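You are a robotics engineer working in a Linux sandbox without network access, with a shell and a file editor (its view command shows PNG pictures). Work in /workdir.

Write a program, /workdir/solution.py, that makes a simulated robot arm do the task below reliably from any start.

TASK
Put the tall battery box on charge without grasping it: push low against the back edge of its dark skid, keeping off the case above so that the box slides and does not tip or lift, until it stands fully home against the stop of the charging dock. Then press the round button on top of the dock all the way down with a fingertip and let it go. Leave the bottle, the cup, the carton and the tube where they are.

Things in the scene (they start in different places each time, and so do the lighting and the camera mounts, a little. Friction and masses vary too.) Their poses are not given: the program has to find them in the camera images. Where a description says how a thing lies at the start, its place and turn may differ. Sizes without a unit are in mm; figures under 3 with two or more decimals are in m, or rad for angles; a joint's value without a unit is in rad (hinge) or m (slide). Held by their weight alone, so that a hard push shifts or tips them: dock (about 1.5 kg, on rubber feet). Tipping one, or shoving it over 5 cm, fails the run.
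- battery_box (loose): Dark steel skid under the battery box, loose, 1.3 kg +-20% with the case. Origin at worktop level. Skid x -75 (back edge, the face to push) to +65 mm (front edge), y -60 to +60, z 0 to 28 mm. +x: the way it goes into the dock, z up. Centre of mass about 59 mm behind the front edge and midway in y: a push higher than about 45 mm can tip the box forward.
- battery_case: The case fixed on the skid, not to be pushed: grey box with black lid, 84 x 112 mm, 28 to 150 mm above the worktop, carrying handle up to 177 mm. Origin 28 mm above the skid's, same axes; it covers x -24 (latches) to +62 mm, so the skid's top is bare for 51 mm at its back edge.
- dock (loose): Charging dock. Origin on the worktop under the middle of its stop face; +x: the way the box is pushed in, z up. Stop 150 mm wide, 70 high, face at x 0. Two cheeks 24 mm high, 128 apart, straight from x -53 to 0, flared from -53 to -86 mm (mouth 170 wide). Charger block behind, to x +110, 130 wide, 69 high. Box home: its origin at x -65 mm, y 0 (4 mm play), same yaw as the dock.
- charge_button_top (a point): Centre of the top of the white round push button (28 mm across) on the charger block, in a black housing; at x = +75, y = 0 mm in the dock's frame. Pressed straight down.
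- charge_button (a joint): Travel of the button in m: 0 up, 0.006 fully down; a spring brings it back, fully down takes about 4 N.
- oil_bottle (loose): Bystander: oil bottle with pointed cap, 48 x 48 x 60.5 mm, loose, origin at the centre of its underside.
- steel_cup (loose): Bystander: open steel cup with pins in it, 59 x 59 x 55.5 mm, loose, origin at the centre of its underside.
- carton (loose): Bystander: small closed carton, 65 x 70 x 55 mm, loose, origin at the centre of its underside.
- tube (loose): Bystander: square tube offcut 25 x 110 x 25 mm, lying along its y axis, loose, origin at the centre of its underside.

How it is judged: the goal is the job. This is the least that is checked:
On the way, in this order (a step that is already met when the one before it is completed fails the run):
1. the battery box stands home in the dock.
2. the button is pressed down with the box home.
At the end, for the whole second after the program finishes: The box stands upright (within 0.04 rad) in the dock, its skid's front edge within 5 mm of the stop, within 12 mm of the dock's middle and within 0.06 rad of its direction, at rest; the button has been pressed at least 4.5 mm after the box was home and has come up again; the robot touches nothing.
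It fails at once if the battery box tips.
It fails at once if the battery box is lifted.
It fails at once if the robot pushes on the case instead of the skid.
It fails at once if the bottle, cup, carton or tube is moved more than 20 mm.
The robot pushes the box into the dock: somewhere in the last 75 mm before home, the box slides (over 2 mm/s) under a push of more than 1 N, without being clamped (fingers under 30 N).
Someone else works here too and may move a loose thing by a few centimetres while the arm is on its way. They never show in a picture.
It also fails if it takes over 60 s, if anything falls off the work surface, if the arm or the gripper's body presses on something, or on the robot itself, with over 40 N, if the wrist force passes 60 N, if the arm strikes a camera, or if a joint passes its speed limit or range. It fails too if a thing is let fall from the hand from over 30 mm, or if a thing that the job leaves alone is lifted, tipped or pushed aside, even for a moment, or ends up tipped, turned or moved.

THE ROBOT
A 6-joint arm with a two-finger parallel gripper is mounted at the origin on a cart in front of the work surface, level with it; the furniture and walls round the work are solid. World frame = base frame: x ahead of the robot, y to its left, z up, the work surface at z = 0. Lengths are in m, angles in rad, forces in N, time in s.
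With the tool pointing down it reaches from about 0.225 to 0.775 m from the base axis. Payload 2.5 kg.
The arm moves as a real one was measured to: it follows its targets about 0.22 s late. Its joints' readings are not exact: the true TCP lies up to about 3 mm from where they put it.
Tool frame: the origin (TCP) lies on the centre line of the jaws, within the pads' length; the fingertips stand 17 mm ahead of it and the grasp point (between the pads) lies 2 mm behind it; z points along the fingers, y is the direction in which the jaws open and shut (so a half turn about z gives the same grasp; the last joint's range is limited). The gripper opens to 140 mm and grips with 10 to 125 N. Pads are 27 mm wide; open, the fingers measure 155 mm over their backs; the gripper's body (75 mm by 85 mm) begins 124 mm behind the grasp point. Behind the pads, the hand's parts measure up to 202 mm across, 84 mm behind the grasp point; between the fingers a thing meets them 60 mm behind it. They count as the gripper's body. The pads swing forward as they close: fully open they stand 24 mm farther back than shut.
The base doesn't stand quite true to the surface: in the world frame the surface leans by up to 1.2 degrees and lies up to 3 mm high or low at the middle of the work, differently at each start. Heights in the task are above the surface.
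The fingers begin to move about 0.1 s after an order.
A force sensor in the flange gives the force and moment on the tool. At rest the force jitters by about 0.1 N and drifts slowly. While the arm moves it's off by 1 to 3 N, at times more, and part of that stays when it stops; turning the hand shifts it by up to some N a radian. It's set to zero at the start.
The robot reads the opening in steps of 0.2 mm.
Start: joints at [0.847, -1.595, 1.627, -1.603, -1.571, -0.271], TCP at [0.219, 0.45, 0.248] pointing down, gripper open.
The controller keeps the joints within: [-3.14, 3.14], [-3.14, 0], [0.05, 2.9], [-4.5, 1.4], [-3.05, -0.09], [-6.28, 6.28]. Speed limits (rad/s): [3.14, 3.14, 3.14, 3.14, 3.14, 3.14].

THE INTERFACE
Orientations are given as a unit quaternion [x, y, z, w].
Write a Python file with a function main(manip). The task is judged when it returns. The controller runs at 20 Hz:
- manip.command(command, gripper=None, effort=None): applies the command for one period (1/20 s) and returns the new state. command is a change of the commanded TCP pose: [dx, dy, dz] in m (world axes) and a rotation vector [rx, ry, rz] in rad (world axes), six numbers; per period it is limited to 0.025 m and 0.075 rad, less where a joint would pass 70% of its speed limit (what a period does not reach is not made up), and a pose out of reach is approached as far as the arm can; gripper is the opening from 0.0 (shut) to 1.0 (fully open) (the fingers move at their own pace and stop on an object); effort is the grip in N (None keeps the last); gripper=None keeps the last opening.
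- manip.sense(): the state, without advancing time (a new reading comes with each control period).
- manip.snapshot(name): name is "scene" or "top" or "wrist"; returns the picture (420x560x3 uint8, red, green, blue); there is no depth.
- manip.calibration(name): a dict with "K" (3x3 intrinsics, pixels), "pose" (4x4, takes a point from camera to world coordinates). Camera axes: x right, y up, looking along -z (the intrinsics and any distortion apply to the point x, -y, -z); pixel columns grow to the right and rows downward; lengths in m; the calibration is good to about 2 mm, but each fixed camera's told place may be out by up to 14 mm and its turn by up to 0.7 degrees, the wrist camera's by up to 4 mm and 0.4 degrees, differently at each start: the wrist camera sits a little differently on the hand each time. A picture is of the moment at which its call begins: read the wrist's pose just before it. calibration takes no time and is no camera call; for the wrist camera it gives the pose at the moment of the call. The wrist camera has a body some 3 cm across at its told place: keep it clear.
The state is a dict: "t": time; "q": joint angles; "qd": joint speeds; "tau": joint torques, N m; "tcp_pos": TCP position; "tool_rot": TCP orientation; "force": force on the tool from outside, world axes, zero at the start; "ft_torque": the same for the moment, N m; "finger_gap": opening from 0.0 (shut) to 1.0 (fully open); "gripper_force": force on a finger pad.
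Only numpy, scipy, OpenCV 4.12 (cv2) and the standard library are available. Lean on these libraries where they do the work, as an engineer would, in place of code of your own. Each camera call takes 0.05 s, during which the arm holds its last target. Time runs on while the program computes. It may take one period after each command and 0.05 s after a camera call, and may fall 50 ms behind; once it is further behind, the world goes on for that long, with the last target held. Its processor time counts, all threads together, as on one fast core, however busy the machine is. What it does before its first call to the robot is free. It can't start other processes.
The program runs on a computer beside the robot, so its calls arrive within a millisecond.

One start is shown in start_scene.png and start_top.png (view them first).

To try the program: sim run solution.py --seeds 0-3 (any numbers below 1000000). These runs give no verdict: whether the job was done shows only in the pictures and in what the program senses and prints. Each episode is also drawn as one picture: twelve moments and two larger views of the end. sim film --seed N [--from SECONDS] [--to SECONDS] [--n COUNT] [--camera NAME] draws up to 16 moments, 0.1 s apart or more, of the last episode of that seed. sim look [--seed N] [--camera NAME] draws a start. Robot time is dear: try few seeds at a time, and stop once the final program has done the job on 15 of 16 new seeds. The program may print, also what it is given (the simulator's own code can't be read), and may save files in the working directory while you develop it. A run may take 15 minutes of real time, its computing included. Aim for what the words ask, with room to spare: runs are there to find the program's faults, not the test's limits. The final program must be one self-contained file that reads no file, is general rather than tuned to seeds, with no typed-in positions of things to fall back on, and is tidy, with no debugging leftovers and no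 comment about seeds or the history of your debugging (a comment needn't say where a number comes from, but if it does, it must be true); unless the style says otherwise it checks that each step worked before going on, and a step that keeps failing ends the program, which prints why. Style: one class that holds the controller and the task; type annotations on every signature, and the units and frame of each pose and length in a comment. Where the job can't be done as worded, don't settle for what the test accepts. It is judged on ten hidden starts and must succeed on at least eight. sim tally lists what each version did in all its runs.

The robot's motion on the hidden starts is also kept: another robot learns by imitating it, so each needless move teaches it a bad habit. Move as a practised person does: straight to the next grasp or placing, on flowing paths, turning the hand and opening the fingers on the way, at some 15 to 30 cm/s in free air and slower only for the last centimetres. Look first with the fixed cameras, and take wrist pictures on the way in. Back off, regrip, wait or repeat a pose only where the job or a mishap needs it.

View /workdir/start_scene.png

View /workdir/start_top.png

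```bash
cd /workdir; ls -la; sim --help; python3 -V; nproc
```

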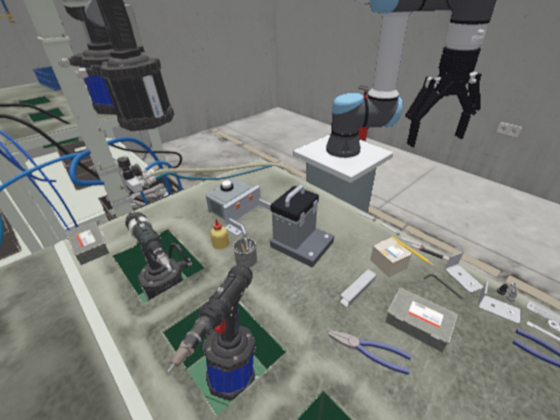

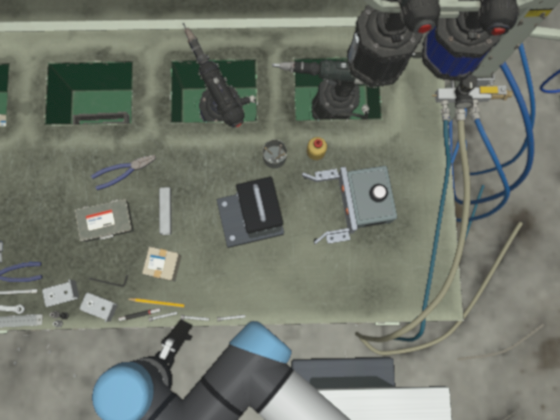

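```text
total 600
drwxr-xr-x  3 agent agent   4096 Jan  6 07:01 .
drwxr-xr-x 23 root  root    4096 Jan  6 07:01 ..
drwxr-xr-x  2 agent agent   4096 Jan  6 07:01 pics
-rw-r--r--  1 agent agent 334677 Jan  1  1970 start_scene.png
-rw-r--r--  1 agent agent 264974 Jan  1  1970 start_top.png
usage: sim [-h] {run,look,film,tally} ...

positional arguments:
  {run,look,film,tally}

options:
  -h, --help            show this help message and exit
Python 3.13.15
4
```

```bash
cd /workdir; for c in run look film tally; do sim $c --help; done; ls pics; sim tally; python3 -c "import cv2,scipy,numpy;print(cv2.__version__,scipy.__version__,numpy.__version__)"; pip list 2>/dev/null
```

```bash
cd /workdir; mkdir -p data; cat > grab.py <<'E'
import numpy as np, pickle, time, os
def main(manip):
    s=manip.sense(); d={'state':s}
    for n in ('scene','top','wrist'):
        d[n]=(manip.calibration(n),manip.snapshot(n))
    np.set_printoptions(precision=4,suppress=True)
    print(s)
    for n in ('scene','top','wrist'): print(n,d[n][0])
    print(os.getcwd())
    pickle.dump(d,open('data/start_%d.pkl'%int(time.time()*1000),'wb'))
E
sim run grab.py --seeds 0; ls data pics
```

```text
usage: sim run [-h] [--seeds SEEDS] [--film] program

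positional arguments:
  program

options:
  -h, --help     show this help message and exit
  --seeds SEEDS
  --film
usage: sim look [-h] [--seed SEED] [--camera CAMERA]

options:
  -h, --help       show this help message and exit
  --seed SEED
  --camera CAMERA
usage: sim film [-h] [--seed SEED] [--from START] [--to STOP] [--n N]
                [--camera CAMERA]

options:
  -h, --help       show this help message and exit
  --seed SEED
  --from START
  --to STOP
  --n N
  --camera CAMERA
usage: sim tally [-h] [program]

positional arguments:
  program

options:
  -h, --help  show this help message and exit
no runs yet
4.12.0 1.16.1 2.3.5
```

```text
seed 0: ran (1.45 s)
  peaks (forces smoothed over 0.04 s; joint_speed as a share of its limit): {'wrist_N': 0.02, 'joint_speed': 0.0}
  printed:
    {'t': 0.0, 'q': array([ 0.8467, -1.5945,  1.6272, -1.6035, -1.5708, -0.2713]), 'qd': array([ 0.0004, -0.0001, -0.0006, -0.0001, -0.0003,  0.0003]), 'tau': array([ -0.0444, -22.8794, -23.6829,  -2.6302,  -0.0178,   0.0031]), 'tcp_pos': array([0.2187, 0.4496, 0.2482]), 'tool_rot': array([0.8478, 0.5303, 0.    , 0.    ]), 'force': array([0., 0., 0.]), 'ft_torque': array([-0.    , -0.0006,  0.0003]), 'gripper_force': 0.0, 'finger_gap': 0.9997499999999999}
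    scene {'K': array([[305.8792,   0.    , 281.4134],
           [  0.    , 305.8792, 208.0038],
           [  0.    ,   0.    ,   1.    ]]), 'pose': array([[-0.7308, -0.4183,  0.5394,  1.0062],
           [ 0.6826, -0.4462,  0.5787,  0.723 ],
           [-0.0014,  0.7912,  0.6116,  0.6103],
           [ 0.    ,  0.    ,  0.    ,  1.    ]])}
    top {'K': array([[583.4574,   0.    , 274.2825],
           [  0.    , 583.4574, 209.221 ],
           [  0.    ,   0.    ,   1.    ]]), 'pose': array([[-0.0031,  0.9844, -0.1758,  0.353 ],
           [-1.    , -0.0047, -0.0087,  0.2463],
           [-0.0094,  0.1758,  0.9844,  1.3816],
           [ 0.    ,  0.    ,  0.    ,  1.    ]])}
    wrist {'K': array([[294.9707,   0.    , 282.05  ],
           [  0.    , 294.9707, 207.5064],
           [  0.    ,   0.    ,   1.    ]]), 'pose': array([[ 0.8996,  0.4247,  0.1016,  0.2719],
           [-0.4367,  0.8758,  0.2055,  0.5075],
           [-0.0016, -0.2292,  0.9734,  0.4539],
           [ 0.    ,  0.    ,  0.    ,  1.    ]])}
    /workdir
1 run
data:
start_1799218923119.pkl

pics:
```

```bash
cd /workdir; cat > v.py <<'E'
import pickle,glob,cv2,numpy as np
d=pickle.load(open(sorted(glob.glob('data/start_*'))[0],'rb'))
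cv2.imwrite('a.png',cv2.resize(d['top'][1][110:310,130:430,::-1],None,fx=5,fy=5,interpolation=cv2.INTER_CUBIC))
cv2.imwrite('b.png',cv2.resize(d['scene'][1][140:340,150:450,::-1],None,fx=5,fy=5,interpolation=cv2.INTER_CUBIC))
cv2.imwrite('c.png',cv2.resize(d['wrist'][1][:,:,::-1],None,fx=2,fy=2,interpolation=cv2.INTER_CUBIC))
E
python3 v.py; sim look --seed 1; sim look --seed 2 --camera top; ls . pics
```

View /workdir/a.png

View /workdir/b.png

View /workdir/c.png

```text
picture: /workdir/pics/look_1.png
picture: /workdir/pics/look_2.png
.:
a.png
b.png
c.png
data
grab.py
pics
start_scene.png
start_top.png
v.py

pics:
look_1.png
look_2.png
```

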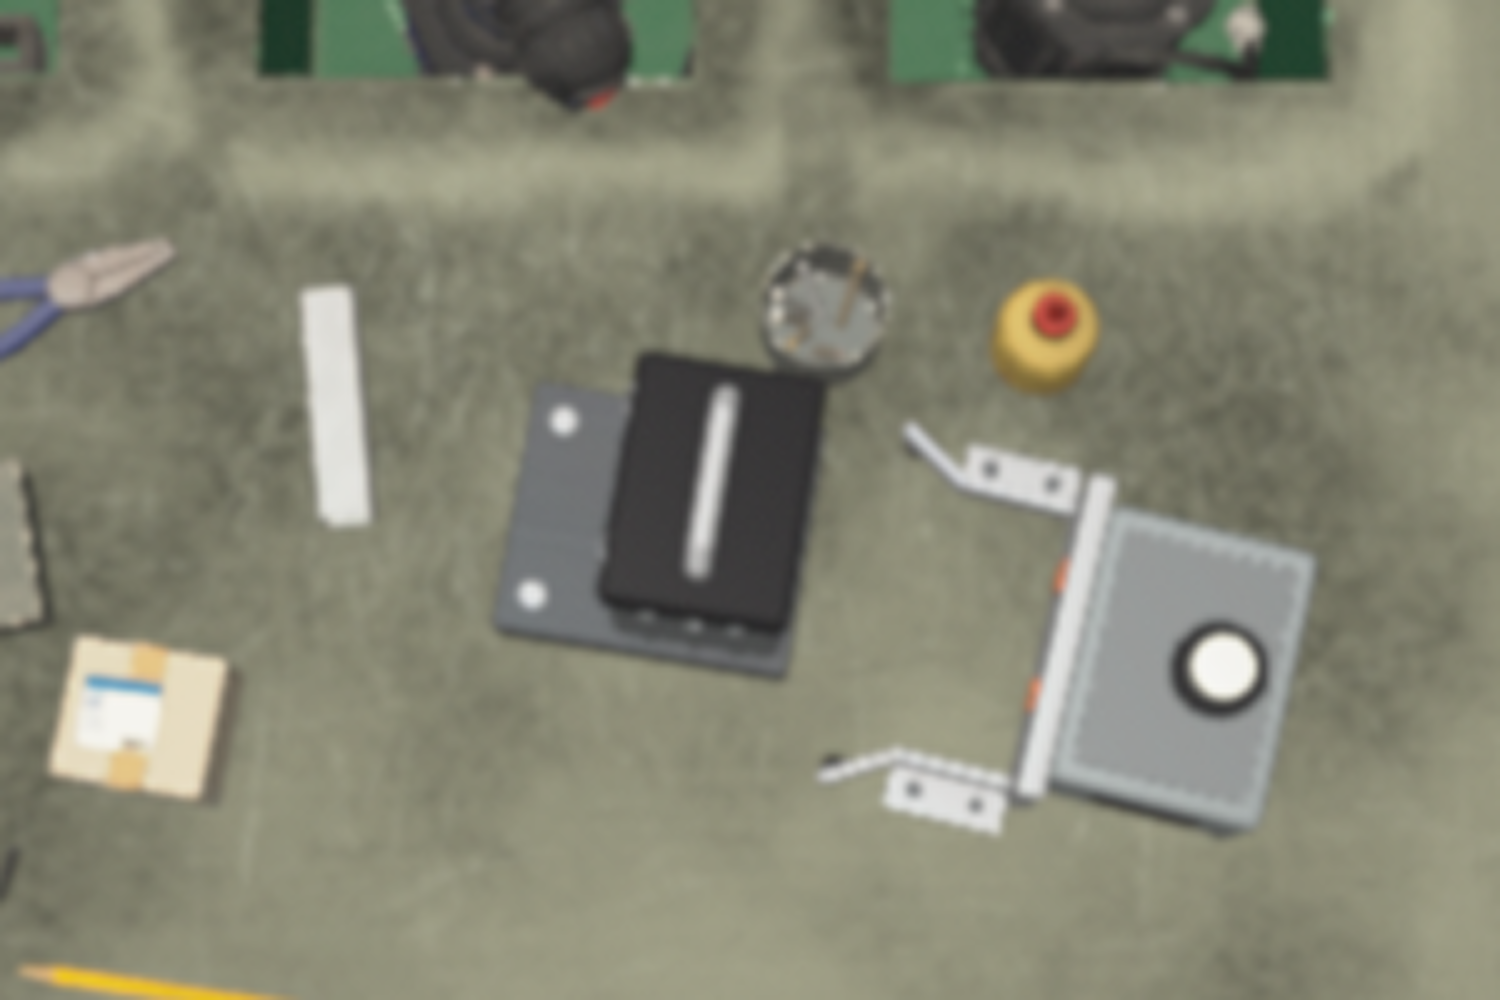

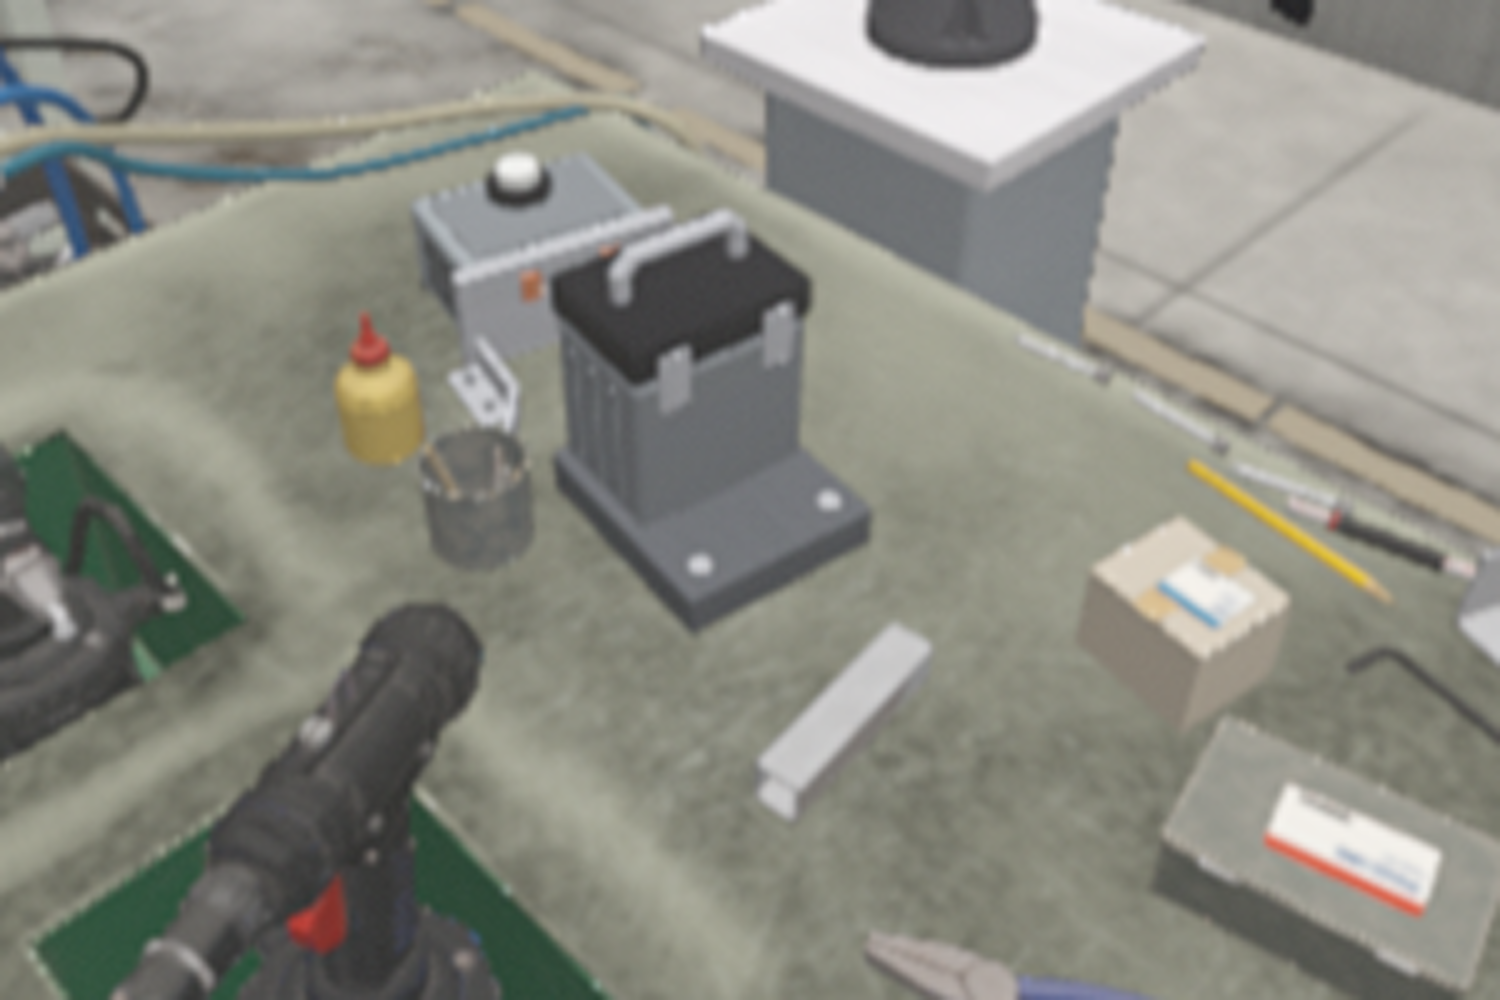

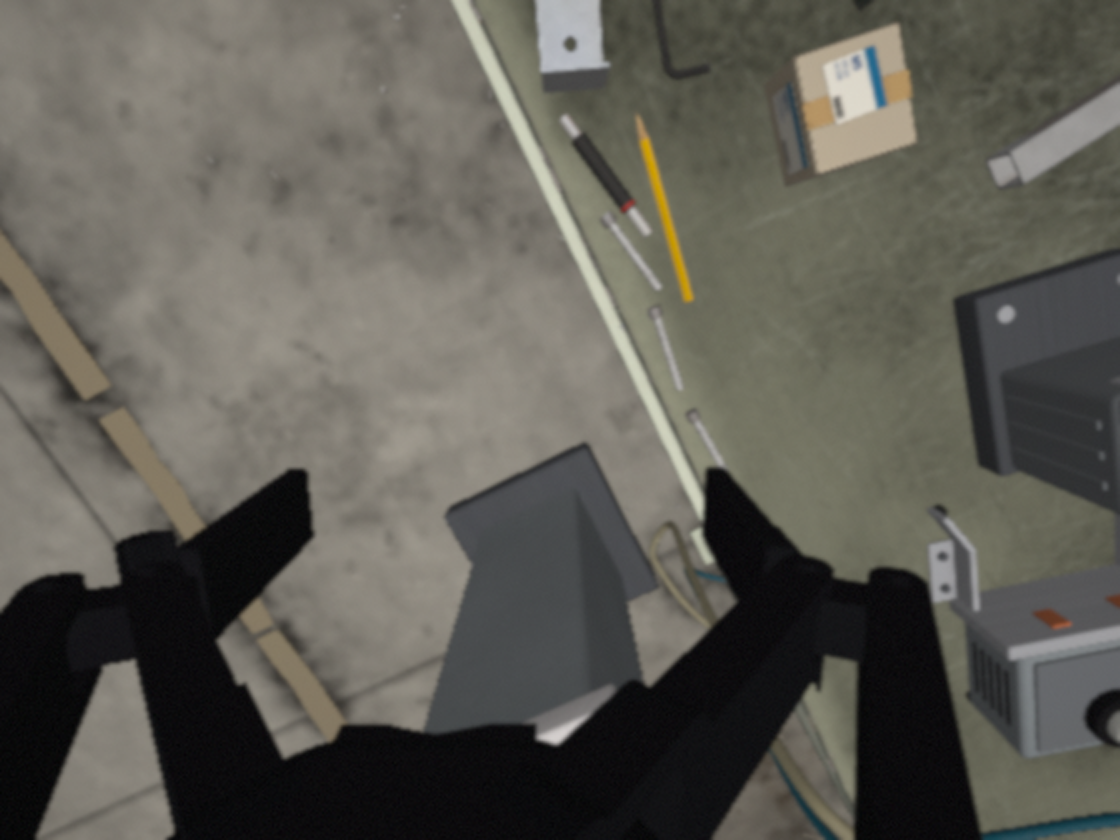

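```bash
cd /workdir; for s in 1 3 4 5 6 7 8 9 10 11 12; do sim look --seed $s --camera top >/dev/null; done; python3 -c "
import cv2,numpy as np
ims=[cv2.imread(f'pics/look_{s}.png') for s in range(1,13)]
print(ims[0].shape)
ims=[cv2.resize(i,(560,420)) for i in ims]
cv2.imwrite('a.png',np.vstack([np.hstack(ims[i:i+3]) for i in range(0,12,3)]))"; sim tally
```

View /workdir/a.png

```text
(420, 560, 3)
version 1, grab.py: 1 runs, on seeds 0; peak wrist force 0 N, highest fall 0 mm, largest shift of a thing to be left alone 0 mm
The program as it stands hasn't run.
```

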